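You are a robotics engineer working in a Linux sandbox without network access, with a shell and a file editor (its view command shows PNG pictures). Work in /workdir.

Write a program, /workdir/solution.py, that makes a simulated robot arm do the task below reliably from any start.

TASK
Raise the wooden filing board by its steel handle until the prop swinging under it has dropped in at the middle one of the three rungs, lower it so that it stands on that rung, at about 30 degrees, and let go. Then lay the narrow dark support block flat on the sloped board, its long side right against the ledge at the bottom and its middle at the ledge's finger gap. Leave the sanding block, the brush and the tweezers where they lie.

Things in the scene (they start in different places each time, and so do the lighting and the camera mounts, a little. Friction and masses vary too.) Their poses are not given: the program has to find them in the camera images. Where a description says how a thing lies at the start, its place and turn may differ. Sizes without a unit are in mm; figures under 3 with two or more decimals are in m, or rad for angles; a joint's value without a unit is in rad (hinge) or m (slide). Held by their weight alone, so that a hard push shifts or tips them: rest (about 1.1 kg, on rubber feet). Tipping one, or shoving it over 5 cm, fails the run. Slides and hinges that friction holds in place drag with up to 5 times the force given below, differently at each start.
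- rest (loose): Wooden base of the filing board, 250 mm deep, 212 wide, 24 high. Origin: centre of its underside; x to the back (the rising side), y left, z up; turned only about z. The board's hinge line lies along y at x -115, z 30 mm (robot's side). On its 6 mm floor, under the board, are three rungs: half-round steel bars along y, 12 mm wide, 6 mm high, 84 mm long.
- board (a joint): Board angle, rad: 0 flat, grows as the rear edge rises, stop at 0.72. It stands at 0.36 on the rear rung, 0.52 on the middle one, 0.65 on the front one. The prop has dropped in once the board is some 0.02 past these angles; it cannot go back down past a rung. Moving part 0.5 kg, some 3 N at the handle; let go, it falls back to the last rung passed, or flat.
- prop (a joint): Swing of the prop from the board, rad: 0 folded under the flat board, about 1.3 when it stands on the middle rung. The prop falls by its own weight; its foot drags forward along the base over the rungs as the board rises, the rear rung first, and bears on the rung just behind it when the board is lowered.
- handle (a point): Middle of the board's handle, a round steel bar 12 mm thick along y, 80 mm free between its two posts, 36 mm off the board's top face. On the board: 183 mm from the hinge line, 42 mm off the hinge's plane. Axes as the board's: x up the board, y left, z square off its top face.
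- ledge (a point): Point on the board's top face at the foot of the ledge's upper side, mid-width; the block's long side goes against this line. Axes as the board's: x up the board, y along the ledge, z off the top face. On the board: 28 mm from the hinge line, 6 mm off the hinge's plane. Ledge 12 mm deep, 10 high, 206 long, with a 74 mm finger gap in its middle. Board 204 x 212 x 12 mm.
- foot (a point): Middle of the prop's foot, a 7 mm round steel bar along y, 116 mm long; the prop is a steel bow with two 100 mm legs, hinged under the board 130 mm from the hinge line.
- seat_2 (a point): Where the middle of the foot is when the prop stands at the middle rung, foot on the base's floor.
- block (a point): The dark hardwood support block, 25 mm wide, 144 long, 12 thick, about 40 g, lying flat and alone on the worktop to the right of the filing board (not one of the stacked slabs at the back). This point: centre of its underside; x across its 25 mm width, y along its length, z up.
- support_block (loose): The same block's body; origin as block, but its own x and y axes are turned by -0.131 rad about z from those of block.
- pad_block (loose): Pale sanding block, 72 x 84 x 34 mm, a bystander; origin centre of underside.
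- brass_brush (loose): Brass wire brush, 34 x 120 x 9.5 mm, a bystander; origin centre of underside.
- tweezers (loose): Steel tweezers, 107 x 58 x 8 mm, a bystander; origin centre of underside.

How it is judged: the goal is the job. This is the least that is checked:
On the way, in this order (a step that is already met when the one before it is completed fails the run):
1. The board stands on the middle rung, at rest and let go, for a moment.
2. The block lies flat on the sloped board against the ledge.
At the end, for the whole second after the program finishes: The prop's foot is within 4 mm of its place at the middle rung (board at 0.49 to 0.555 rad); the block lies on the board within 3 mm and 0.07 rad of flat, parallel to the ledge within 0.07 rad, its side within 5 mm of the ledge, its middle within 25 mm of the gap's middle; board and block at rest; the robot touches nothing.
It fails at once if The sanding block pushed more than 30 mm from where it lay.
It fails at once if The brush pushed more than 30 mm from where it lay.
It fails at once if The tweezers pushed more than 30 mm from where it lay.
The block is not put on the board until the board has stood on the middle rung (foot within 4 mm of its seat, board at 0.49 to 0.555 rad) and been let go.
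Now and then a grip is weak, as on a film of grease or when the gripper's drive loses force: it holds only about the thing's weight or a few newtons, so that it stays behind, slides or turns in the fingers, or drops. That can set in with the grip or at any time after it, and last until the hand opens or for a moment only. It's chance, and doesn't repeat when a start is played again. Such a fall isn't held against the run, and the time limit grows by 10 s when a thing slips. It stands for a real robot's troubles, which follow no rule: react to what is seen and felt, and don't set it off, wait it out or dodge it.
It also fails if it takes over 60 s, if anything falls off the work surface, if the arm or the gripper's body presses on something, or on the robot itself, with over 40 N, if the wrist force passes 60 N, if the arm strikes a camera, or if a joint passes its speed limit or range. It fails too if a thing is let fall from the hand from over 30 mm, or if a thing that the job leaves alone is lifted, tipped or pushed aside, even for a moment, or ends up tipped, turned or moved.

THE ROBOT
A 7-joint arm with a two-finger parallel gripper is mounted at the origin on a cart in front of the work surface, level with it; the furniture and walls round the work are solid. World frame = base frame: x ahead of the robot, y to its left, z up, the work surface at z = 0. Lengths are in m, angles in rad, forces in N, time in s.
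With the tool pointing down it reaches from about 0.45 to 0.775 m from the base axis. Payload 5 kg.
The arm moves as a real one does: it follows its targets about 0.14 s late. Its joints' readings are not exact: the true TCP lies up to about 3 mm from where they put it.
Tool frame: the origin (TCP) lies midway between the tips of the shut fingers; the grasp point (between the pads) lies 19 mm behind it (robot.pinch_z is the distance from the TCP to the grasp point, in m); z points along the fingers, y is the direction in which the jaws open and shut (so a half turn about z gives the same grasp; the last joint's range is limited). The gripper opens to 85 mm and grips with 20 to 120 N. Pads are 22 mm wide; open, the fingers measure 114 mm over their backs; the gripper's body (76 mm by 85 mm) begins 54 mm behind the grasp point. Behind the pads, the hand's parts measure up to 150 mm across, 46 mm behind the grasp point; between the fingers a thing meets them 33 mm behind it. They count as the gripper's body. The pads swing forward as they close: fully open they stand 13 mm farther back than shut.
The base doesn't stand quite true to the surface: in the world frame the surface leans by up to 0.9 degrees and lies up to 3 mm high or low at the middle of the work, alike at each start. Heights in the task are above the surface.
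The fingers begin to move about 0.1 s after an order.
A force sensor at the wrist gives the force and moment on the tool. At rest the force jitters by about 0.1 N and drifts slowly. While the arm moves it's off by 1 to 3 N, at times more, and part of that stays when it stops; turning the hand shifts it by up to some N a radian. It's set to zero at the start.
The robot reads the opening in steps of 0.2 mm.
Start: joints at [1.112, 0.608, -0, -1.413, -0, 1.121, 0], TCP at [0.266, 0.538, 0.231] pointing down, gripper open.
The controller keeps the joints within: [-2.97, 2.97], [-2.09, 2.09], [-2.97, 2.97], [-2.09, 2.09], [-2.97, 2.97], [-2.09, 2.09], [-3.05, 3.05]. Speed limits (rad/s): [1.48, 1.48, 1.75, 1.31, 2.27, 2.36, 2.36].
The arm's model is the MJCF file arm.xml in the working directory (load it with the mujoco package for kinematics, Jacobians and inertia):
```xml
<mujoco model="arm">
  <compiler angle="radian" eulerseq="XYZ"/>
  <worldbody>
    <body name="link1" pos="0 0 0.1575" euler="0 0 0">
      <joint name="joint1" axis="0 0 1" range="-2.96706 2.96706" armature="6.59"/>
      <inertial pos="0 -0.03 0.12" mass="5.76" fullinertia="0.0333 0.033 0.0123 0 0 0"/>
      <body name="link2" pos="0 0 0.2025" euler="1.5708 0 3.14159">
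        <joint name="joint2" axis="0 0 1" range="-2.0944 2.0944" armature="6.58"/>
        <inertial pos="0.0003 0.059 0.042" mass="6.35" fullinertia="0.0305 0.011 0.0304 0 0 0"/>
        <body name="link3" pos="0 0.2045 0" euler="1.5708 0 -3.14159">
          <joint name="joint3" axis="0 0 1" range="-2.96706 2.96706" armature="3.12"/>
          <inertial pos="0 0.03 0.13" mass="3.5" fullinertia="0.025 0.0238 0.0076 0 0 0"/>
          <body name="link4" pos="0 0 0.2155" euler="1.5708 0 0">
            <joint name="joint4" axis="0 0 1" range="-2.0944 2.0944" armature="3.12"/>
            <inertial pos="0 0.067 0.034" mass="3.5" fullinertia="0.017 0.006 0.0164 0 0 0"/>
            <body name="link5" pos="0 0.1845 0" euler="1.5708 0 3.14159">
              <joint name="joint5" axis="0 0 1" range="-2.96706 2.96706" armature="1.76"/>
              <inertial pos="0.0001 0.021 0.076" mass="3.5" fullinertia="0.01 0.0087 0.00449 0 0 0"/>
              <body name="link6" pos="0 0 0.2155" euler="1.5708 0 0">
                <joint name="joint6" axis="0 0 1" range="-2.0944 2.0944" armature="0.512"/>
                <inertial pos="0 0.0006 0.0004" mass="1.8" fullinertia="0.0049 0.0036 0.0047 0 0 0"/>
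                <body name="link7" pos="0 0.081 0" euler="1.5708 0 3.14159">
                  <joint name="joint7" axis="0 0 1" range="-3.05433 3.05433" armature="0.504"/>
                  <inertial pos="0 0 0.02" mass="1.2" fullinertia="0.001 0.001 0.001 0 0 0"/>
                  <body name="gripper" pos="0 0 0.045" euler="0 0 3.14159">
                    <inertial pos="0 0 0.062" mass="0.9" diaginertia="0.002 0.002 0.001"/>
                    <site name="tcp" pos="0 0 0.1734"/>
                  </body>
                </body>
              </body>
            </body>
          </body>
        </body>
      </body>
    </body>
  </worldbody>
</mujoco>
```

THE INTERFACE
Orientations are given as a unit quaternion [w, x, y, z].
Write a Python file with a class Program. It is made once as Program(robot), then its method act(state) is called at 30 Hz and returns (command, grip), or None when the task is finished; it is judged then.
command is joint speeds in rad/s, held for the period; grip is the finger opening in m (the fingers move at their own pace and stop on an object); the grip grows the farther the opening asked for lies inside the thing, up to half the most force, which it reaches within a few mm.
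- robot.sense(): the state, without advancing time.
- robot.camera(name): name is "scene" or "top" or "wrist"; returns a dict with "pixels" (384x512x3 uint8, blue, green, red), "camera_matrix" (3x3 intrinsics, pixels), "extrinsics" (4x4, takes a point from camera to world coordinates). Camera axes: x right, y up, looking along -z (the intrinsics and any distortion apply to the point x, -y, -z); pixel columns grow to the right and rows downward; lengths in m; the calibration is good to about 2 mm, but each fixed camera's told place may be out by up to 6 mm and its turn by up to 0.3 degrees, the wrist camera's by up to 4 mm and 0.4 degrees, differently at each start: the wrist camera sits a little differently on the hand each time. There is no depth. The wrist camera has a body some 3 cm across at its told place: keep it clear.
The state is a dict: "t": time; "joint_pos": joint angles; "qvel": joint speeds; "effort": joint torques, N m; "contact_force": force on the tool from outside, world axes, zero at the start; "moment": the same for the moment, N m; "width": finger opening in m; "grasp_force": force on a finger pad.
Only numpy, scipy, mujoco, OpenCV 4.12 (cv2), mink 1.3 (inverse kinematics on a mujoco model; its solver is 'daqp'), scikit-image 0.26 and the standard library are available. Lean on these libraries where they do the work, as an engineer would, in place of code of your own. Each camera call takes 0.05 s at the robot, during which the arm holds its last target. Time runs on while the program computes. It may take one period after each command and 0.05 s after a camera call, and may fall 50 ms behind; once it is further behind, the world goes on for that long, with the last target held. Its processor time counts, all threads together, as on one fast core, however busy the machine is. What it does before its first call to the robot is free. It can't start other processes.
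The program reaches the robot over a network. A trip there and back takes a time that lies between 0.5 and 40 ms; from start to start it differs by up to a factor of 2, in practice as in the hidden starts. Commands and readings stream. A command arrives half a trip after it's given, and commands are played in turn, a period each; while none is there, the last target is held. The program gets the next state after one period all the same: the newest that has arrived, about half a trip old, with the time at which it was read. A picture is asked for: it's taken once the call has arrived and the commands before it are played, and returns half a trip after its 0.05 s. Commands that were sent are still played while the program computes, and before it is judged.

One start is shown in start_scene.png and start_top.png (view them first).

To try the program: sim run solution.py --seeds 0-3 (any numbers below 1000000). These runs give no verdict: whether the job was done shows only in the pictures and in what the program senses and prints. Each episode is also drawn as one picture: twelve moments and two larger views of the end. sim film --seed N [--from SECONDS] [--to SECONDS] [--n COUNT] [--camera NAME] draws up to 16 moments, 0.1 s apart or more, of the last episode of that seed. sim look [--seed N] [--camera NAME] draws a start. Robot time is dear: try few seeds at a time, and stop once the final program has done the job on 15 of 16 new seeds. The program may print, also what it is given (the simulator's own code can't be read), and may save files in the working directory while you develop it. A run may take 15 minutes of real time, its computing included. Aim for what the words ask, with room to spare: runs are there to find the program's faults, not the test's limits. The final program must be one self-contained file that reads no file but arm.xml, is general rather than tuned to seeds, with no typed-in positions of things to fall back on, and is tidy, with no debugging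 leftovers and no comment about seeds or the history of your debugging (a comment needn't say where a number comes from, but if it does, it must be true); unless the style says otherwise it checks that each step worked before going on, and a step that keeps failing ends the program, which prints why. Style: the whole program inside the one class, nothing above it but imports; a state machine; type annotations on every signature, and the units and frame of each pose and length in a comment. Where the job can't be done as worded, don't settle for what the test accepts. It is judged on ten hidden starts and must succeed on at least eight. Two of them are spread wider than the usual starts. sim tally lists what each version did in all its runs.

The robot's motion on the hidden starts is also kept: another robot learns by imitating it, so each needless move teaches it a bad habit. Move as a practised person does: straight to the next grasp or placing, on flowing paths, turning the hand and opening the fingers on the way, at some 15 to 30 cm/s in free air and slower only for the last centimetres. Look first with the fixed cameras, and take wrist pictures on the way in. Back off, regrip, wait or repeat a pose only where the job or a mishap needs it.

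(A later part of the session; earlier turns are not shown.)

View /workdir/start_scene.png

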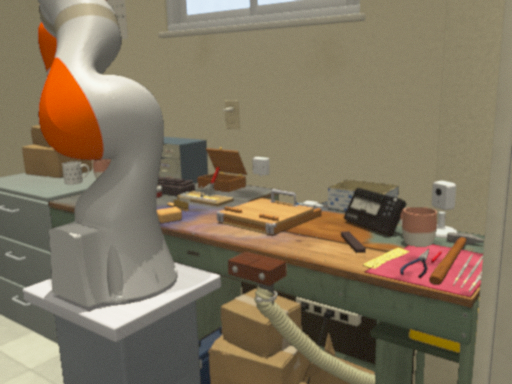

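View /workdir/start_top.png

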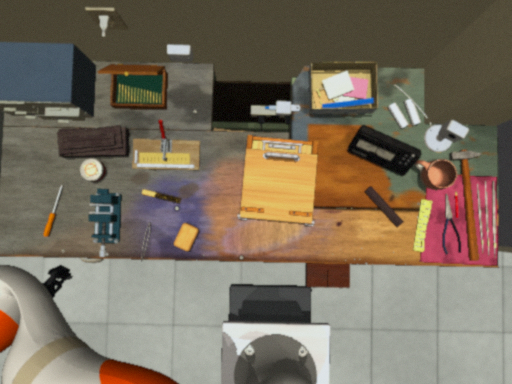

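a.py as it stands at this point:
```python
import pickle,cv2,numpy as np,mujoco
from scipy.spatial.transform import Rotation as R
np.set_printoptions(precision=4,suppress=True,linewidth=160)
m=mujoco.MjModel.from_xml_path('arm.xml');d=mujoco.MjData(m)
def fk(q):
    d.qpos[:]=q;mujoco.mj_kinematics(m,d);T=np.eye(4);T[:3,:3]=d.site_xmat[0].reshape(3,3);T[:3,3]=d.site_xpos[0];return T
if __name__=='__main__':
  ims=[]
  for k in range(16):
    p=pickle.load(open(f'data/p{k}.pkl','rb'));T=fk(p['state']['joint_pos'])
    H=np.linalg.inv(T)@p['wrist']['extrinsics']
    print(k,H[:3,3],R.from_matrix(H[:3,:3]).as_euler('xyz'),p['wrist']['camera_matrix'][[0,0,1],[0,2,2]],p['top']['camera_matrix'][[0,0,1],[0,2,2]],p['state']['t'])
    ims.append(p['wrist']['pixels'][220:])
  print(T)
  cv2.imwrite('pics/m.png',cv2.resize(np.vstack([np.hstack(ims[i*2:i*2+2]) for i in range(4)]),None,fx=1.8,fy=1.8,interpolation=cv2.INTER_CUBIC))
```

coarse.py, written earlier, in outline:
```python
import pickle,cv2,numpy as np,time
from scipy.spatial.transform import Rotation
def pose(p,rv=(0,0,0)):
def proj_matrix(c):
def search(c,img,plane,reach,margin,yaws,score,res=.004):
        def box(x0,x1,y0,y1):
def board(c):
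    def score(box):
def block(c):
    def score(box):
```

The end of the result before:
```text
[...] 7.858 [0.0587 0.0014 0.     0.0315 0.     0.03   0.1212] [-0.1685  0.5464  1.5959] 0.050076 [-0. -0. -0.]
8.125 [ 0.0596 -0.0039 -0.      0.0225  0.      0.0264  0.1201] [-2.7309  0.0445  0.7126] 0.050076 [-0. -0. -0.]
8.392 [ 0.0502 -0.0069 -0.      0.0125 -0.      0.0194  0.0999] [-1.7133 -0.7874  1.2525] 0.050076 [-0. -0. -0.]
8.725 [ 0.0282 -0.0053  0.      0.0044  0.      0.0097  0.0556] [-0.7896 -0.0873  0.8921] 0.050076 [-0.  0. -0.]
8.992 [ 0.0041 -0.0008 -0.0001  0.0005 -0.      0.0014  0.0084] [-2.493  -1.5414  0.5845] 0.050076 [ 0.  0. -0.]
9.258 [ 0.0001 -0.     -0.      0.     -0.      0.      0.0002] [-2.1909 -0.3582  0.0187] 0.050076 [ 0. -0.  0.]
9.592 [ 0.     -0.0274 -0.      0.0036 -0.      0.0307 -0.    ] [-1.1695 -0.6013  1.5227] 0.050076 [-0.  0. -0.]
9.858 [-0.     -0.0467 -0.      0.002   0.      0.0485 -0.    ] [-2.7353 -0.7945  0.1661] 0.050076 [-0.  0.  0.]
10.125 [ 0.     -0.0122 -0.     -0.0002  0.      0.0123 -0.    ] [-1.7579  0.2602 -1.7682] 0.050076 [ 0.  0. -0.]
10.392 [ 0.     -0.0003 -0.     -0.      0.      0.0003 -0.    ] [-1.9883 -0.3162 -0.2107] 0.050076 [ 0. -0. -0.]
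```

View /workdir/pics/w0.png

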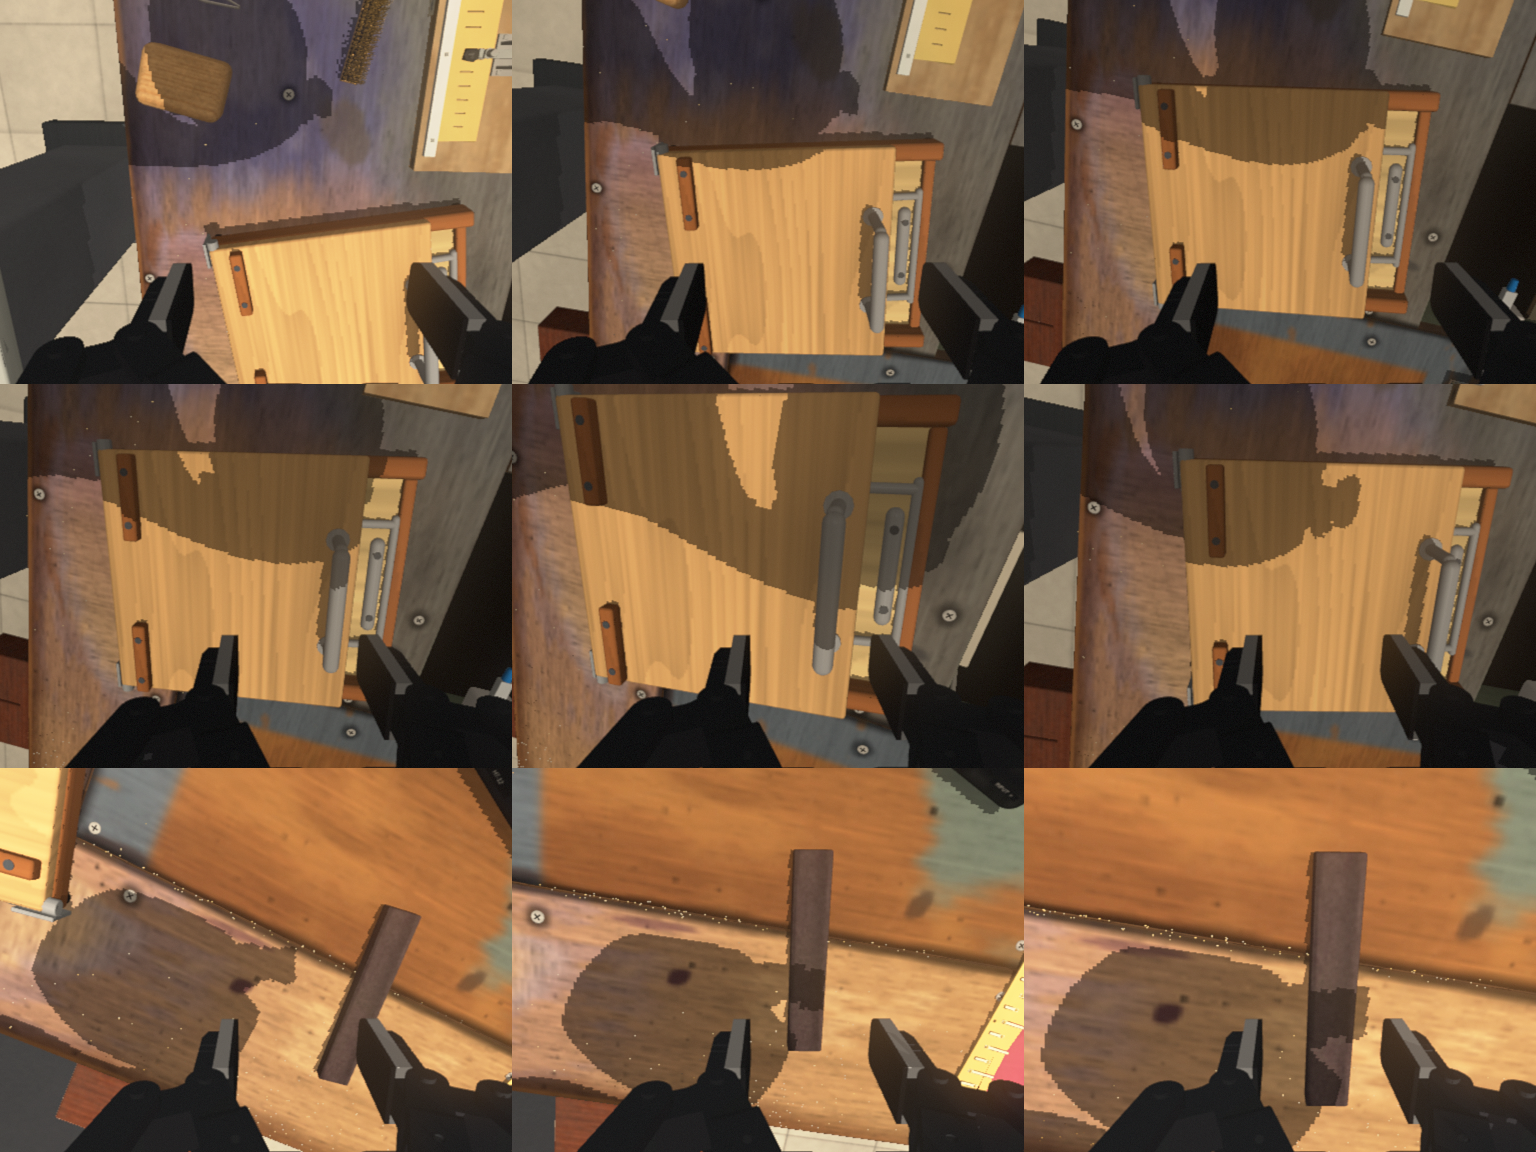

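```bash
cd /workdir; cat > c.py <<'E'
import pickle,cv2,numpy as np
log,pics=pickle.load(open(f'd2/0.pkl','rb'))
rows=[]
for i in (7,11):
    im=pics[i]['pixels'];L=np.log(cv2.GaussianBlur(im.astype('f4'),(0,0),.7)+4)
    g=lambda x:cv2.cvtColor(np.clip(x,0,255).astype('u1'),cv2.COLOR_GRAY2BGR)
    rows.append(np.hstack([im,g((L[...,2]-L[...,1])*300+30),g((L[...,1]-L[...,0])*250+50)]))
cv2.imwrite('pics/m.png',np.vstack(rows))
log,pics=pickle.load(open(f'd2/1.pkl','rb'))
cv2.imwrite('pics/z.png',cv2.resize(np.hstack([pics[7]['pixels'],pics[11]['pixels']]),None,fx=2,fy=2,interpolation=cv2.INTER_CUBIC))
E
python3 c.py
```

View /workdir/pics/m.png

View /workdir/pics/z.png

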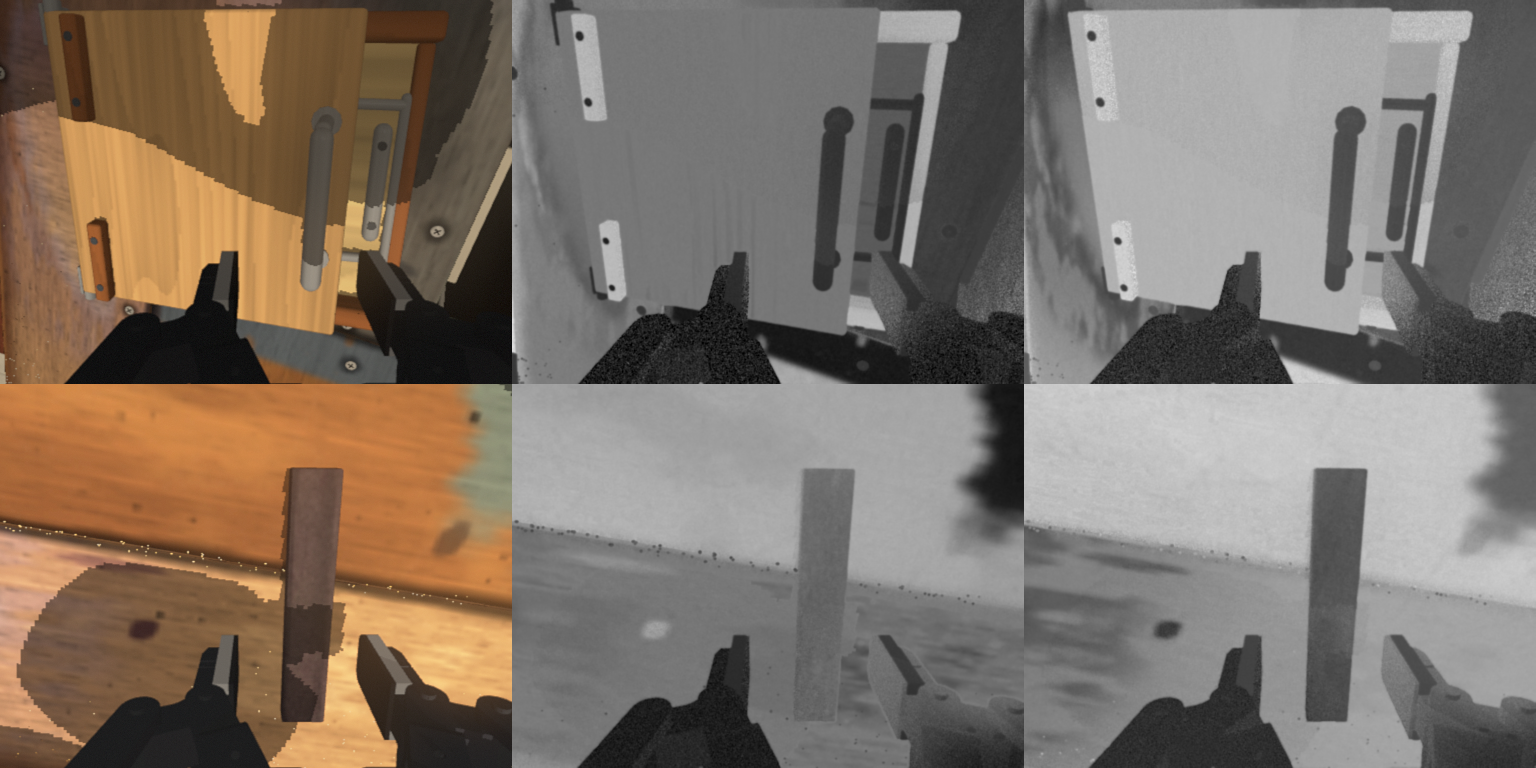

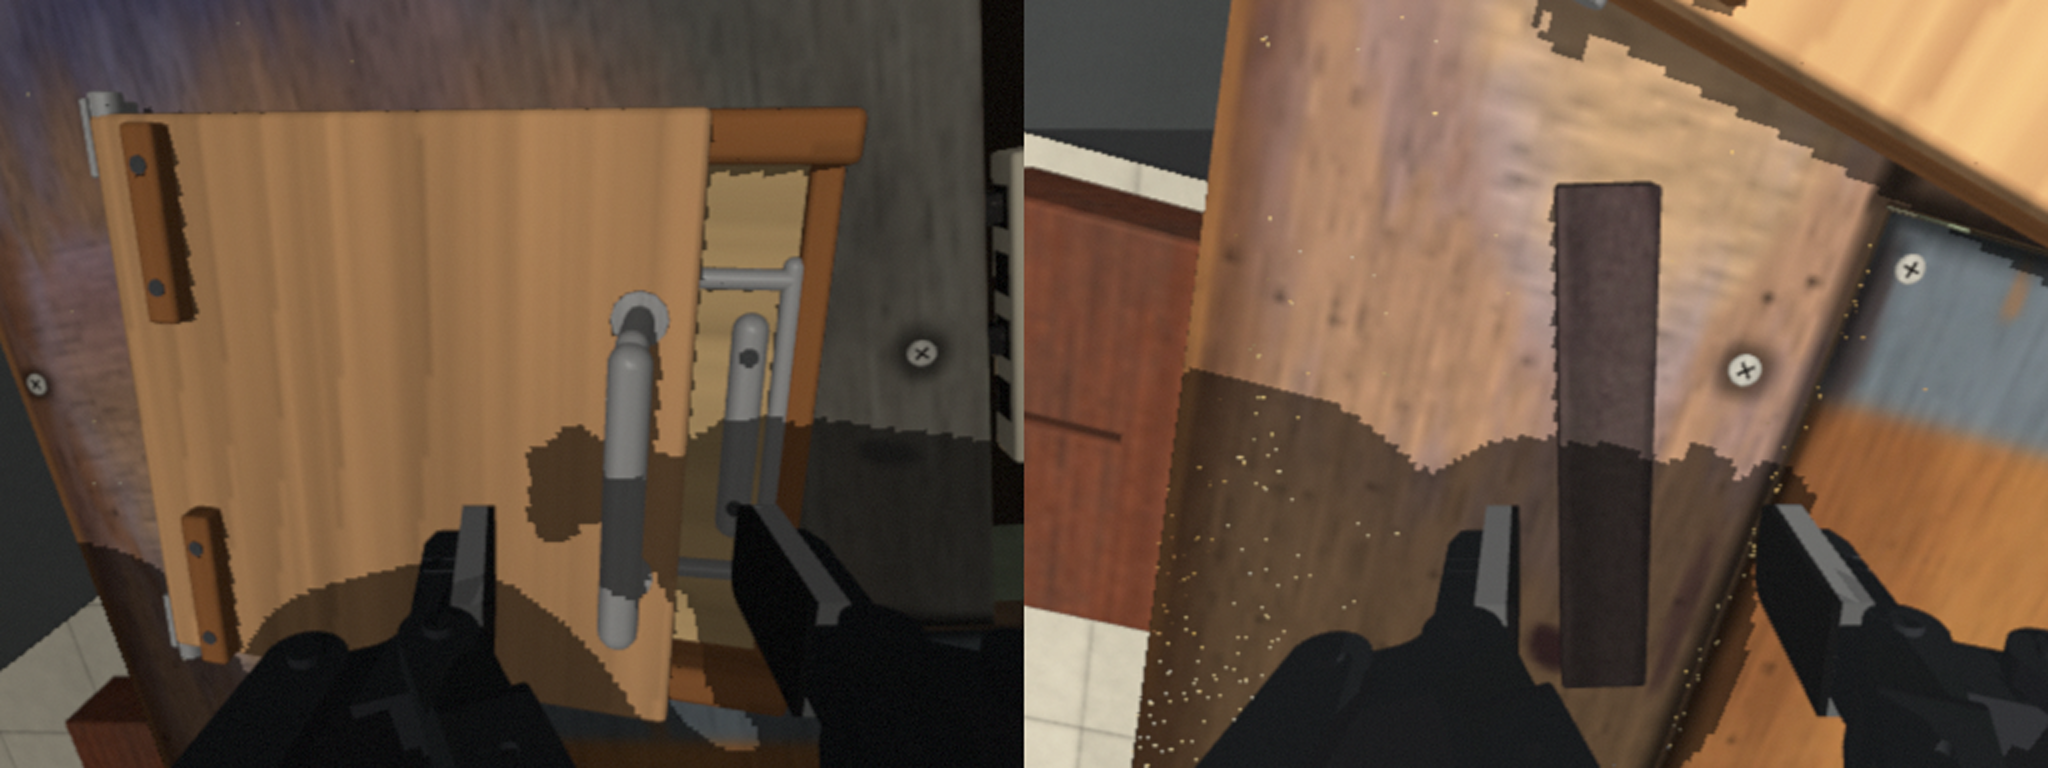

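```bash
cd /workdir; cat > vis.py <<'E'
import pickle,cv2,numpy as np,time,itertools
from scipy.spatial.transform import Rotation
from scipy.optimize import least_squares
from scipy.ndimage import gaussian_filter1d
from a import fk
def pose(p=(0,0,0),rv=(0,0,0)):
    T=np.eye(4);T[:3,3]=p;T[:3,:3]=cv2.Rodrigues(np.array(rv,float))[0];return T
def pm(c): return c['camera_matrix']@np.diag([1,-1,-1.])@np.linalg.inv(c['extrinsics'])[:3]
def project(M,P):
    h=P@M[:,:3].T+M[:,3];return h[...,:2]/np.maximum(h[...,2:],1e-3)
def feat(px):
    L=np.log(px.astype('f4')+5);return np.stack([L[...,2]-L[...,1],L[...,1]-L[...,0],L[...,1]],-1)
def search(c,img,plane,reach,margin,yaws,score,res=.004):
    n,m=int(reach/res),int(margin/res)+2;N=2*(n+m)
    grid=np.array([[0,res,-(n+m-.5)*res],[res,0,-(n+m-.5)*res],[0,0,0],[0,0,1]])
    best=(-np.inf,None)
    for yaw in yaws:
        F=plane@pose((0,0,0),(0,0,yaw))
        flat=cv2.warpPerspective(img,pm(c)@F@grid,(N,N),flags=cv2.INTER_LINEAR|cv2.WARP_INVERSE_MAP,borderMode=cv2.BORDER_REPLICATE)
        S=cv2.integral(flat,sdepth=cv2.CV_32F)
        def box(x0,x1,y0,y1):
            a,b,e,f=(m+int(round(v/res)) for v in(x0,x1,y0,y1));k=2*n+1
            return (S[b:b+k,f:f+k]-S[a:a+k,f:f+k]-S[b:b+k,e:e+k]+S[a:a+k,e:e+k])/((b-a)*(f-e))
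        sc=score(box);i,j=np.unravel_index(sc.argmax(),sc.shape)
        if sc[i,j]>best[0]:best=(sc[i,j],F@pose(((i-n)*res,(j-n)*res,0)))
    return best
def board(c):
    def score(box):
        face=[box(x,x+.064,y,y+.096) for x in(-.064,0) for y in(-.096,0)]
        wood=np.mean(face,0)
        s=np.min([f[...,2]+f[...,1] for f in face],0)
        for a,b in((.04,.1),(-.1,-.04)):
            s=s+4*np.minimum((box(-.084,-.076,a,b)-wood)[...,0],.2)
            s=s+np.minimum((wood-box(-.084,-.076,a,b))[...,2],.4)
        s=s-3*np.abs(box(-.084,-.076,-.032,.032)-wood)[...,0]
        s=s+np.minimum((wood-box(.08,.088,-.04,.04))[...,:2].sum(-1),.5)
        return s
    s,T=search(c,feat(c['pixels']),pose((.58,0.0,.04)),.25,.11,np.arange(-.7,.71,.07),score)
    return s,T@pose((-.102,0,-.01))
def box_outline(lo,hi,eye,sig,step):
    b=np.array([lo,hi],float);rows=[]
    front=np.array([eye<b[0],eye>b[1]])
    for k in range(3):
        i,j=(k+1)%3,(k+2)%3
        for si,sj in itertools.product((0,1),(0,1)):
            if front[si,i]!=front[sj,j]:
                n=int((b[1,k]-b[0,k]-.003)/step)
                if n<1: continue
                r=np.zeros((n,12));r[:,i]=b[si,i];r[:,j]=b[sj,j];r[:,k]=np.linspace(b[0,k],b[1,k],n+2)[1:-1]
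                r[:,3+k]=1;r[:,6:9]=b.mean(0);r[:,9:]=sig;rows.append(r)
    return np.vstack(rows)
X0,X1=0.0,0.204
def board_outline(eye):
    o=[box_outline((X0,-.106,-.006),(X1,.106,.006),eye,(-1,1,.15),.012)]
    for y in(-.103,.037): o.append(box_outline((.016,y,.006),(.028,y+.066,.016),eye,(1,.3,0),.004))
    c=np.array([.183,0,.042]);side=np.cross(eye-c,(0,1,0));side*=.006/np.linalg.norm(side)
    o.append([[*(c+s*side+(0,y,0)),0,1,0,*c,-.5,-.5,0] for s in(-1,1) for y in np.linspace(-.034,.034,18)])
    return np.vstack(o)
def block_outline(eye): return box_outline((-.0125,-.072,0),(.0125,.072,.012),eye,(0,-1,-.15),.004)
def swing(w): return .0572-np.sqrt(.0575**2-(w/2-.0055)**2)
def fit(c,T0,outline,sigma,reach,draw=None,hidden=None):
    M=pm(c);x=np.zeros(6);sigma=np.array(sigma);eye=c['extrinsics'][:,3]
    for rnd in range(3):
        T=T0@pose(x[:3],x[3:]);e=np.linalg.solve(T,eye)[:3];o=outline(e);MT=M@T
        uv=project(MT,o[:,:3]);t=project(MT,o[:,:3]+1e-3*o[:,3:6])-uv;t/=np.linalg.norm(t,axis=1,keepdims=True)+1e-9
        n=t[:,::-1]*(1,-1);n*=np.sign(((uv-project(MT,o[:,6:9]))*n).sum(1))[:,None]
        ok=((uv>4)&(uv<(507,379))).all(1)
        if hidden is not None: ok[ok]=hidden[uv[ok,1].astype(int),uv[ok,0].astype(int)]==0
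        o,uv,t,n=o[ok],uv[ok],t[ok],n[ok]
        R=int(reach*c['camera_matrix'][0,0]/np.linalg.norm(e-o[:,:3].mean(0)))+2 if rnd==0 else 0
        W=R+6;k=np.arange(-W,W+1)
        px=sum(cv2.remap(c['pixels'],(uv[:,None]+k[:,None]*n[:,None]+a*t[:,None]).astype('f4'),None,cv2.INTER_LINEAR,borderMode=cv2.BORDER_REPLICATE).astype('f4') for a in(-1.5,0,1.5))/3
        g=-gaussian_filter1d((feat(px)*o[:,None,9:]).sum(-1),1.,axis=1,order=1)
        rows=np.arange(len(o));centre=np.zeros(len(o))
        if rnd==0:
            st=max(R/12,1);sh=np.array(list(itertools.product(np.arange(-R,R+.1,st),repeat=2)));sh=sh[np.linalg.norm(sh,axis=1)<=R]
            votes=gaussian_filter1d(np.clip(g,0,.06),1.5,axis=1)[rows,np.rint(sh@n.T).astype(int)+W].sum(1)
            centre=n@sh[votes.argmax()]
        w=g*np.exp(-.5*((k-centre[:,None])/(4,3,2)[rnd])**2)
        j=w[:,2:-2].argmax(1)+2
        j=j+(g[rows,j+1]>g[rows,j])-1*(g[rows,j-1]>g[rows,j]);a,b,cc=g[rows,j-1],g[rows,j],g[rows,j+1]
        off=k[j]+np.clip(.5*(a-cc)/np.minimum(a-2*b+cc,-1e-6),-1,1);good=b>.018
        tgt=(uv+off[:,None]*n)[good];P=o[good,:3];ng=n[good]
        def res(z):
            d=z*sigma;r=((project(M@T0@pose(d[:3],d[3:]),P)-tgt)*ng).sum(1)
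            s=(2.,1.,.7)[rnd]
            return np.r_[np.sign(r)*s*np.sqrt(np.log1p((r/s)**2)),z]
        sol=least_squares(res,x/sigma,method='lm',max_nfev=60,xtol=1e-3,ftol=1e-3);x=sol.x*sigma
    T=T0@pose(x[:3],x[3:]);r=((project(M@T,P)-tgt)*ng).sum(1)
    if draw is not None:
        for p,q in zip(project(M@T,P),tgt):
            cv2.circle(draw,tuple(((p+.5)*2).astype(int)),1,(0,255,0),-1);cv2.circle(draw,tuple(((q+.5)*2).astype(int)),1,(0,0,255),-1)
    fit.last=(o[good],r)
    return T,(np.abs(r)<1.2).sum()/len(o)
def show(T): return np.round(np.r_[T[:3,3]*1000,Rotation.from_matrix(T[:3,:3]).as_euler('ZYX')],3)
TH=.0075
def pads(w):
    z=-swing(w)
    def f(eye):
        o=np.vstack([box_outline((-.011,y,z-.0375),(.011,y+TH,z),eye,(-.3,-.3,-.25),.0015) for y in(w/2,-w/2-TH)])
        outer=np.abs(o[:,1])>w/2+TH-1e-5
        return o[o[:,2]>z-np.where(outer,.006,.025)]
    return f
if __name__=='__main__':
  np.set_printoptions(precision=3,suppress=True,linewidth=160)
  for k in range(16):
    c=pickle.load(open(f'data/p{k}.pkl','rb'))['top'];t=time.process_time()
    s,T=board(c);t1=time.process_time();T2,q=fit(c,T,board_outline,(.01,.01,.0005,.002,.002,.05),.008)
    print(k,round(s,2),show(T)[[0,1,3]],show(T2),round(q,2),round(t1-t,3),round(time.process_time()-t1,3))
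  from coarse import block
  for k in range(2):
    log,pics=pickle.load(open(f'd2/{k}.pkl','rb'));c=pics[0];H=np.linalg.inv(fk(pics[2]['after']['joint_pos']))@pics[2]['extrinsics']
    T0,q=fit(c,board(c)[1],board_outline,(.01,.01,.0005,.002,.002,.05),.008);print('top',show(T0));ims=[]
    B0,q=fit(c,block(c)[1]@pose((0,0,-.012)),block_outline,(.01,.01,.0005,.002,.002,.05),.008);print('top',show(B0),q)
    for i,c in enumerate(pics[3:]):
        d=cv2.resize(c['pixels'],None,fx=2,fy=2);t=time.process_time()
        tool=c['extrinsics']@np.linalg.inv(H)
        F,qf=fit(c,tool,pads(c['after']['width']),(.003,.003,.003,1e-4,1e-4,1e-4),.005,d)
        T,q=fit(c,T0,board_outline,(.01,.01,.005,.015,.015,.03),.018,d) if i<6 else fit(c,B0,block_outline,(.01,.01,.005,.015,.015,.03),.018,d)
        print(i,show(T),round(q,2),'pads',show(np.linalg.inv(tool)@F)[:3],round(qf,2),round(time.process_time()-t,3));ims.append(d)
        if i==4:
            o,r=fit.last
            for key in np.unique(np.round(o[:,:3]*(1-o[:,3:6]),4),axis=0):
                m=np.abs(o[:,:3]*(1-o[:,3:6])-key).max(1)<1e-4;print('     ',key*1000,m.sum(),np.median(r[m]).round(2),r[m].std().round(2))
    cv2.imwrite(f'pics/w{k}.png',np.vstack([np.hstack([ims[1],ims[4]]),np.hstack([ims[6],ims[8]])]))
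E
python3 vis.py
```

View /workdir/pics/w0.png

```text
0 8.36 [431.822 101.11   -0.21 ] [431.754  99.959  30.043  -0.197   0.      0.   ] 0.83 0.076 0.017
1 8.8 [432.844  66.791   0.21 ] [432.763  66.492  29.998   0.178  -0.      0.   ] 0.89 0.076 0.015
2 8.65 [448.825 115.434  -0.14 ] [448.493 116.915  30.09   -0.166  -0.      0.   ] 0.82 0.09 0.019
3 8.54 [454. -28.   0.] [454.809 -28.265  30.054   0.036   0.      0.   ] 0.84 0.085 0.02
4 8.58 [432.53   57.137  -0.14 ] [431.465  62.493  29.942  -0.169   0.     -0.   ] 0.89 0.076 0.02
5 8.73 [459.418  24.494  -0.07 ] [457.837  21.867  29.95   -0.084  -0.      0.   ] 0.87 0.072 0.018
6 8.54 [419.796  31.282  -0.07 ] [419.672  34.871  30.018  -0.047   0.      0.   ] 0.82 0.079 0.021
7 8.37 [438.112  96.746  -0.14 ] [436.994  95.883  30.017  -0.107   0.      0.   ] 0.9 0.08 0.02
8 8.67 [480.222  34.413   0.14 ] [477.548  33.323  30.052   0.112   0.      0.   ] 0.83 0.075 0.017
9 8.67 [483.712  29.337   0.07 ] [483.293  29.193  30.055   0.103   0.      0.   ] 0.82 0.058 0.014
10 8.6 [446.087  67.345  -0.14 ] [444.14   68.917  30.008  -0.142   0.      0.   ] 0.89 0.064 0.014
11 8.56 [431.245 117.593  -0.21 ] [431.182 119.894  30.128  -0.189   0.      0.   ] 0.82 0.055 0.016
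12 8.51 [436.942 117.109  -0.14 ] [437.617 118.19   29.989  -0.136  -0.     -0.   ] 0.81 0.068 0.017
13 8.5 [459.624  84.627  -0.07 ] [460.688  83.746  30.041  -0.096   0.      0.   ] 0.87 0.062 0.016
14 8.62 [425.993  75.246   0.14 ] [426.192  73.182  30.107   0.146   0.      0.   ] 0.82 0.059 0.015
15 8.6 [432.079 121.505  -0.21 ] [431.45  122.538  30.064  -0.184   0.      0.   ] 0.83 0.063 0.016
top [432.763  66.492  29.998   0.178  -0.      0.   ]
top [ 478.719 -260.845   -0.032    1.738    0.      -0.   ] 0.9761904761904762
0 [429.492  51.479  37.023   0.166   0.019  -0.01 ] 0.51 pads [-1.473 -3.811 -0.729] 0.75 0.042
1 [429.669  56.934  35.618   0.168   0.024   0.03 ] 0.62 pads [-1.511 -3.804 -1.036] 0.83 0.038
2 [430.231  56.77   35.92    0.171   0.04    0.01 ] 0.56 pads [-1.5   -3.789 -0.893] 0.83 0.042
3 [430.396  56.943  35.581   0.172   0.038   0.008] 0.63 pads [-1.391 -3.841 -1.666] 0.84 0.044
4 [430.92   57.128  35.274   0.173   0.036   0.005] 0.66 pads [-1.213 -3.859 -1.595] 0.83 0.041
      [   0. -106.    6.] 15 0.26 1.09
      [   0. -103.   16.] 2 1.28 0.11
      [  0. -37.   6.] 2 1.14 0.03
      [0. 0. 6.] 17 -0.91 0.34
      [ 0. 37. 16.] 2 1.19 0.19
      [  0. 103.  16.] 2 -0.42 0.34
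      [  0. 106.   6.] 16 0.15 0.42
      [ 16. -37.   0.] 1 2.77 0.0
      [16.  0. 16.] 30 2.62 0.33
      [  28. -103.    0.] 1 0.71 0.0
      [28. -0.  6.] 30 0.08 0.12
      [28. 37.  0.] 1 0.83 0.0
      [ 28. 103.   0.] 1 1.02 0.0
      [177.   -0.   42.2] 18 0.02 0.16
      [189.    0.   41.8] 18 -0.04 1.56
      [204.  -0.   6.] 4 4.21 2.36
5 [431.43   56.462  33.699   0.175   0.03    0.014] 0.63 pads [-1.047 -3.865 -1.633] 0.84 0.049
6 [ 475.278 -267.566   -5.206    1.736    0.002    0.015] 0.82 pads [-1.033 -3.822 -0.848] 0.81 0.04
7 [ 476.917 -265.135   -3.768    1.732    0.014    0.003] 1.0 pads [-1.352 -3.742 -1.291] 0.84 0.034
8 [ 477.5   -265.447   -3.642    1.732    0.019    0.009] 1.0 pads [-1.318 -3.741 -1.396] 0.84 0.031
top [431.754  99.959  30.043  -0.197   0.      0.   ]
top [ 448.125 -113.795   -0.023    0.264    0.       0.   ] 0.9404761904761905
0 [423.273  94.704  34.204  -0.2    -0.019   0.002] 0.48 pads [-1.801  0.301 -1.331] 0.81 0.033
1 [423.627  98.079  35.235  -0.196   0.024   0.003] 0.58 pads [-1.877  0.259 -1.568] 0.81 0.045
2 [423.825  96.364  34.763  -0.197   0.017   0.023] 0.54 pads [-1.95   0.295 -1.299] 0.8 0.038
3 [423.986  97.021  35.972  -0.202   0.032   0.017] 0.54 pads [-1.554  0.131 -1.943] 0.8 0.033
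4 [424.483  97.015  36.144  -0.199   0.04    0.003] 0.63 pads [-1.674  0.153 -1.681] 0.78 0.033
      [   0. -106.    6.] 15 0.15 1.41
      [   0. -103.   16.] 2 0.82 0.01
      [  0. -37.   6.] 2 1.01 0.05
      [0. 0. 6.] 17 -1.09 0.35
      [ 0. 37. 16.] 2 1.37 0.09
      [  0. 103.  16.] 2 0.28 0.17
      [  0. 106.   6.] 16 0.0 0.13
      [ 16. -37.   0.] 1 2.2 0.0
      [16.  0. 16.] 30 2.25 0.43
      [  28. -103.    0.] 1 0.98 0.0
      [28. -0.  6.] 30 0.18 0.23
      [28. 37.  0.] 1 1.57 0.0
      [ 28. 103.   0.] 1 0.45 0.0
      [177.   -0.   42.3] 18 -0.02 0.3
      [189.   -0.   41.7] 18 -0.14 1.54
      [204.  -0.   6.] 1 -5.01 0.0
5 [424.309  96.13   33.783  -0.199   0.027   0.013] 0.64 pads [-1.694  0.177 -1.786] 0.78 0.04
6 [ 443.275 -117.447   -4.118    0.281   -0.      -0.003] 0.88 pads [-1.806  0.322 -1.405] 0.78 0.036
7 [ 443.871 -116.236   -2.473    0.283    0.001    0.005] 0.98 pads [-1.691  0.238 -1.731] 0.81 0.037
8 [ 444.504 -115.969   -1.862    0.282   -0.001    0.006] 0.98 pads [-1.653  0.224 -1.124] 0.81 0.037
```

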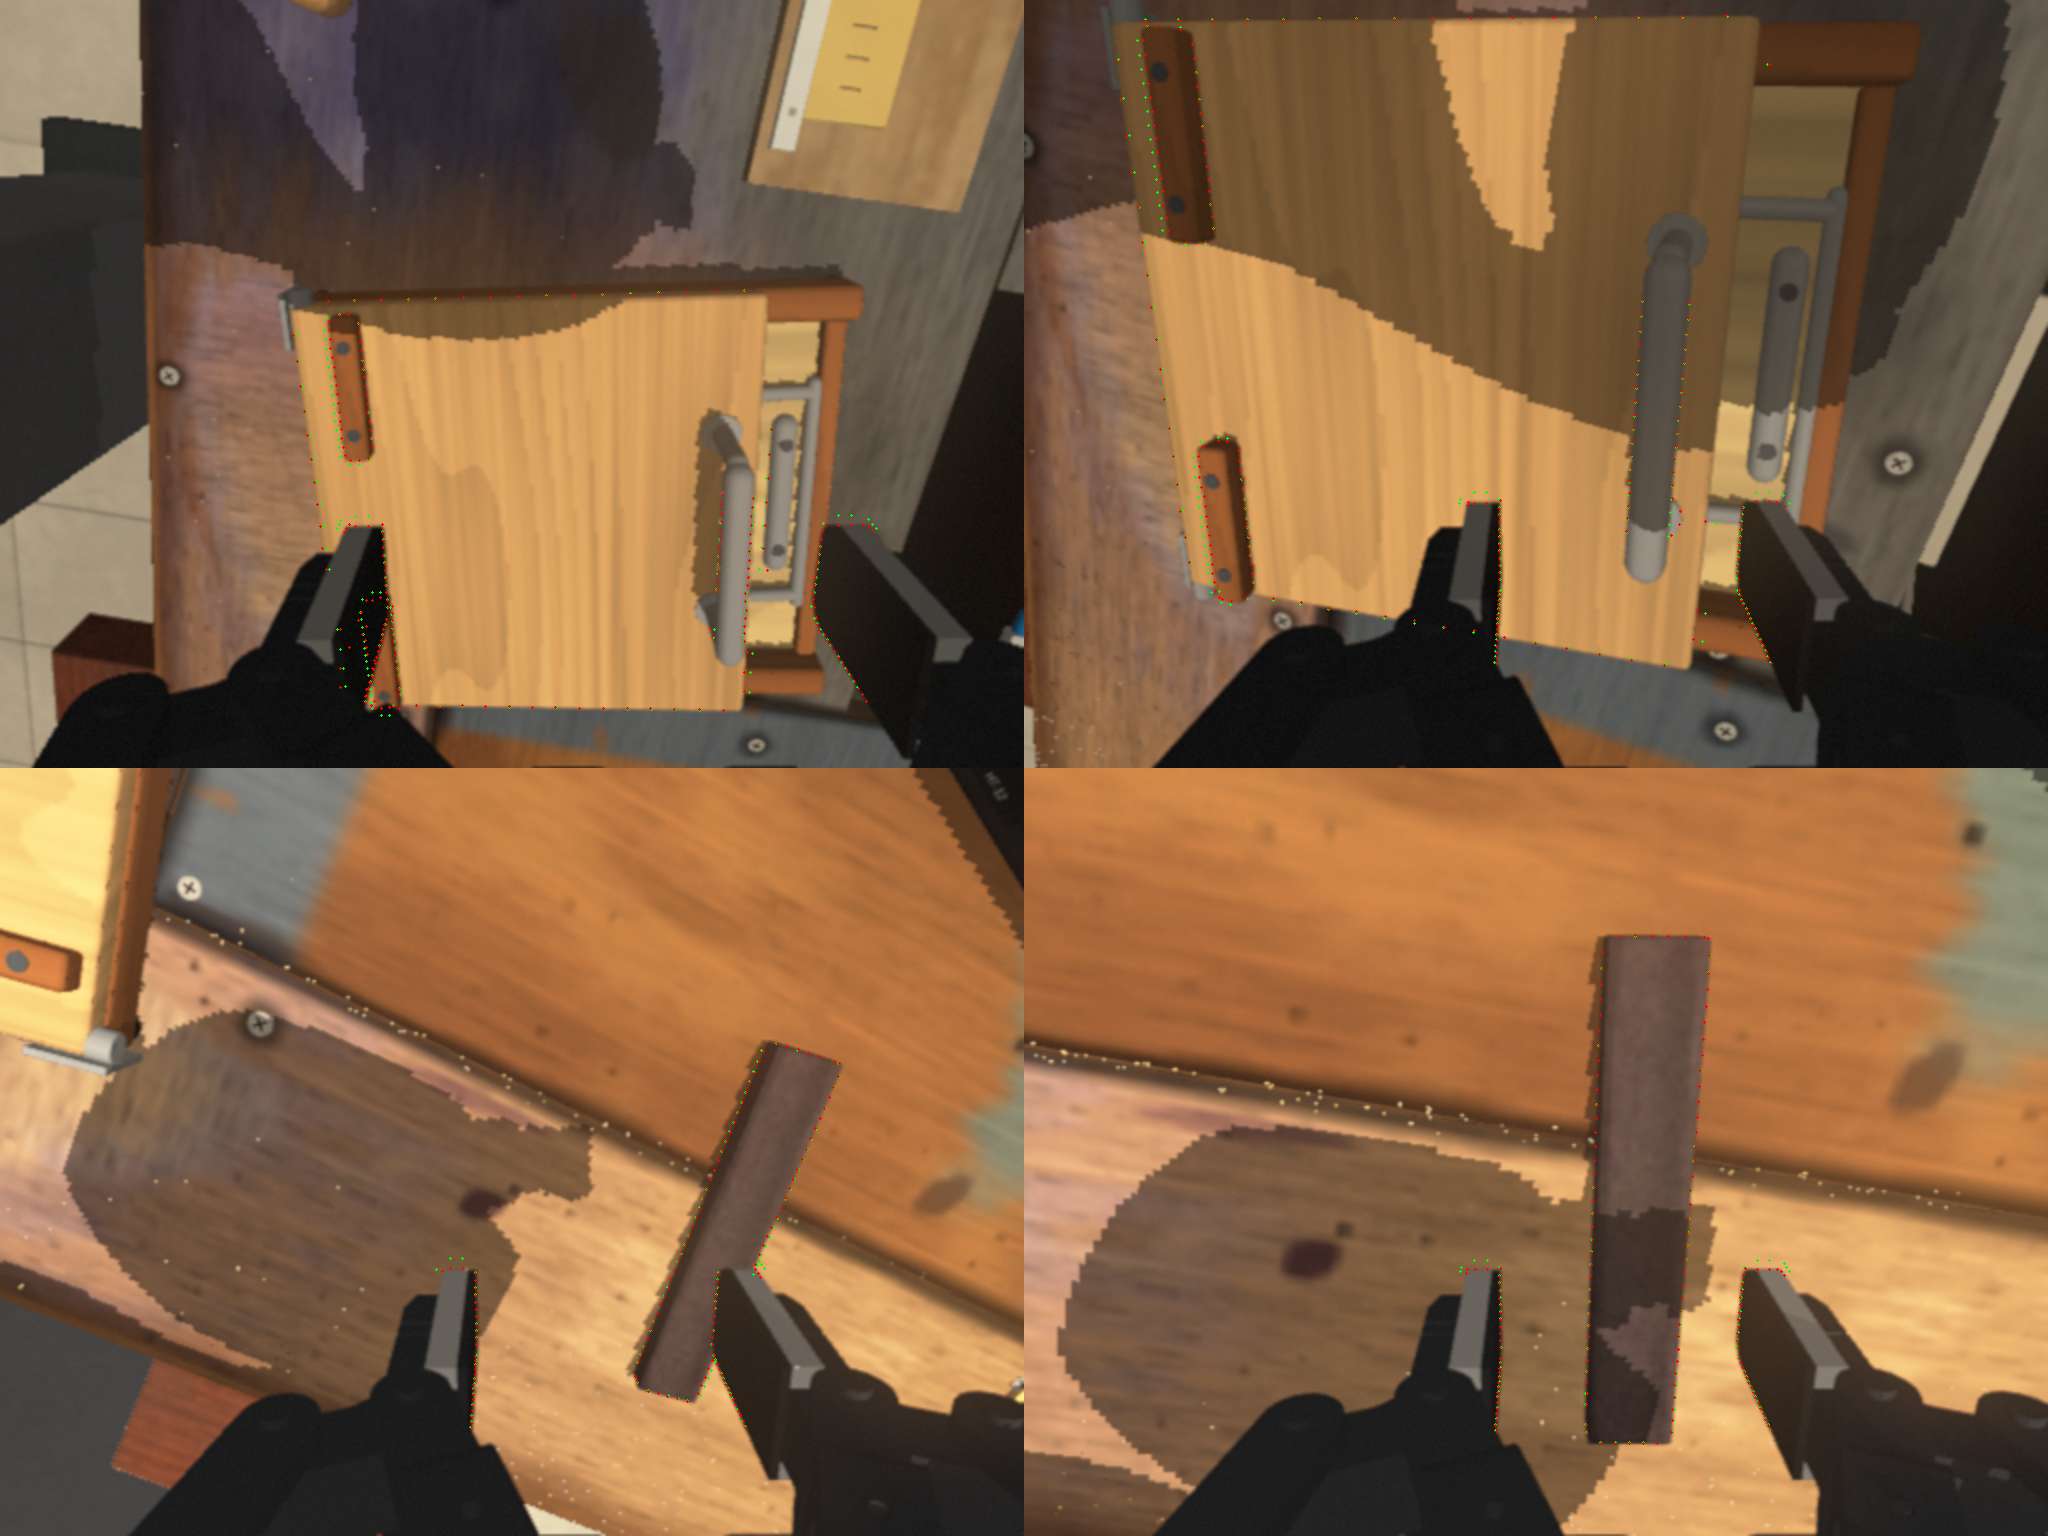

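```bash
cd /workdir; sed -i 's/fit.last=(o\[good\],r)/fit.last=(o[good],r);fit.meas=(o[good],tgt,ng)/' vis.py; cat > bundle.py <<'E'
import vis;from vis import *
from coarse import block
np.set_printoptions(precision=3,suppress=True,linewidth=160)
vis.X0,vis.X1=-.004,.2
def pads2(w):
    f=pads(w+.001)
    return lambda e:(lambda o:o[(o[:,3]!=0)|(o[:,4]!=0)|(np.abs(o[:,1])>w/2+.004)|(np.arange(len(o))%2==0)])(f(e))
data=[];x0=[]
for k in range(2):
    log,pics=pickle.load(open(f'd2/{k}.pkl','rb'));c=pics[0];H=np.linalg.inv(fk(pics[2]['after']['joint_pos']))@pics[2]['extrinsics']
    T0,q=fit(c,board(c)[1],board_outline,(.01,.01,.0005,.002,.002,.05),.008)
    B0,q=fit(c,block(c)[1]@pose((0,0,-.012)),block_outline,(.01,.01,.0005,.002,.002,.05),.008)
    for i,c in enumerate(pics[3:]):
        tool=c['extrinsics']@np.linalg.inv(H);w=c['after']['width']
        F,qf=fit(c,tool@pose((-.002,0,0)),pads2(w),(.003,.003,.003,1e-4,1e-4,1e-4),.006)
        if i!=3:data.append((k,'pad',c,tool,fit.meas,w))
        print(show(np.linalg.inv(tool)@F)[:3],qf)
        if i<6: T,q=fit(c,T0,board_outline,(.01,.01,.005,.015,.015,.03),.018);data.append((k,'board',c,T0,fit.meas,w))
        else: T,q=fit(c,B0,block_outline,(.01,.01,.005,.015,.015,.03),.018);data.append((k,'block',c,B0,fit.meas,w))
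names='X0 X1 halfw ledgeLo ledgeHi ledgeEnds padin padout padz padw k1 f blockw'.split()
def res(x):
    g=dict(zip(names,x[36:]*1e-3));out=[]
    for k,kind,c,T,(o,tgt,n),w in data:
        v=x[18*k:18*k+18]*1e-3;P=o[:,:3].copy();along=o[:,3:6]
        E=c['extrinsics']@pose(v[:3],v[3:6])
        eq=lambda a,val:(np.abs(np.abs(o[:,a])-abs(val))<1e-6)&(along[:,a]==0)
        if kind=='board':
            T=T@pose(v[6:9],v[9:12])
            P[eq(0,-.004),0]+=g['X0'];P[eq(0,.2),0]+=g['X1'];P[:,1]+=eq(1,.106)*np.sign(P[:,1])*g['halfw']
            P[eq(0,.016),0]+=g['ledgeLo'];P[eq(0,.028)&(o[:,2]>.01),0]+=g['ledgeHi']
            P[:,1]+=(eq(1,.103)*1.-eq(1,.037))*np.sign(P[:,1])*g['ledgeEnds']
        elif kind=='block':
            T=T@pose(v[12:15],v[15:18]);P[:,0]+=eq(0,.0125)*np.sign(P[:,0])*g['blockw']
        else:
            P[:,1]+=np.sign(P[:,1])*np.where(np.abs(P[:,1])<w/2+.004,g['padin'],g['padout']);P[:,2]+=g['padz'];P[:,0]*=1+g['padw']/.011
        K=c['camera_matrix'];uv=project(pm(dict(c,extrinsics=E))@T,P);d=(uv-K[:2,2])/K[0,0]
        uv=K[:2,2]+K[0,0]*d*(1+g['f']+g['k1']*(d*d).sum(1,keepdims=True))
        out.append(((uv-tgt)*n).sum(1))
    res.out=out
    return np.r_[np.concatenate(out),x/20]
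s=least_squares(res,np.zeros(36+len(names)),loss='cauchy',f_scale=.5)
print(s.x[:36].reshape(6,6));print(dict(zip(names,s.x[36:].round(2))));res(s.x)
for d,r in zip(data,res.out):print(d[0],d[1],len(r),np.median(np.abs(r)).round(2),(np.abs(r)<1).mean().round(2))
E
python3 bundle.py
```

```text
[-2.687 -3.616  1.134] 0.74
[-2.774 -3.614  0.858] 0.8
[-2.584 -3.614  0.985] 0.8
[-4.218 -3.522  0.809] 0.82
[-4.303 -3.543  0.845] 0.76
[-4.401 -3.556  0.945] 0.76
[-4.521 -3.491  1.725] 0.74
[-4.573 -3.43   1.31 ] 0.76
[-4.517 -3.423  1.238] 0.76
[-4.193  0.438  0.363] 0.68
[-4.004  0.407  0.216] 0.66
[-4.166  0.439  0.446] 0.66
[-3.407  0.531  0.797] 0.78
[-3.543  0.552  1.015] 0.76
[-5.022  0.592  0.817] 0.72
[-3.702  0.755  1.419] 0.78
[-4.938  0.647  0.862] 0.74
[-3.457  0.628  1.812] 0.78
[[  2.322   2.531  -2.192   7.84   -8.056   2.855]
 [  0.223  -4.651   0.423  17.64   12.956  -2.203]
 [ -7.963  -1.521  -6.188  -5.392 -29.363  -0.219]
 [ -2.352   3.589  -2.927   4.519 -12.221   2.919]
 [ -6.318  -0.561   0.762   7.338  16.624   4.437]
 [ -4.28    2.69   -3.897  38.585  36.589  28.303]]
{'X0': np.float64(2.34), 'X1': np.float64(-0.14), 'halfw': np.float64(-1.1), 'ledgeLo': np.float64(1.79), 'ledgeHi': np.float64(0.45), 'ledgeEnds': np.float64(-1.21), 'padin': np.float64(-0.31), 'padout': np.float64(-0.89), 'padz': np.float64(3.16), 'padw': np.float64(-1.09), 'k1': np.float64(-11.62), 'f': np.float64(1.47), 'blockw': np.float64(-0.41)}
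0 pad 50 0.15 0.78
0 board 95 0.28 0.84
0 pad 50 0.2 0.88
0 board 155 0.3 0.85
0 pad 46 0.25 0.98
0 board 143 0.24 0.97
0 board 157 0.27 0.96
0 pad 50 0.26 0.84
0 board 161 0.27 0.94
0 pad 50 0.22 0.84
0 board 147 0.37 0.88
0 pad 49 0.15 0.92
0 block 75 0.25 0.99
0 pad 50 0.14 0.9
0 block 84 0.15 1.0
0 pad 50 0.14 0.9
0 block 84 0.13 1.0
1 pad 50 0.28 0.92
1 board 91 0.89 0.58
1 pad 50 0.23 0.84
1 board 142 0.27 0.8
1 pad 49 0.4 0.88
1 board 144 0.21 0.88
1 board 154 0.17 0.94
1 pad 48 0.31 0.88
1 board 157 0.23 0.9
1 pad 50 0.15 0.88
1 board 146 0.37 0.9
1 pad 45 0.26 0.91
1 block 83 0.22 0.87
1 pad 50 0.11 0.88
1 block 82 0.13 1.0
1 pad 45 0.14 0.78
1 block 82 0.14 0.99
```

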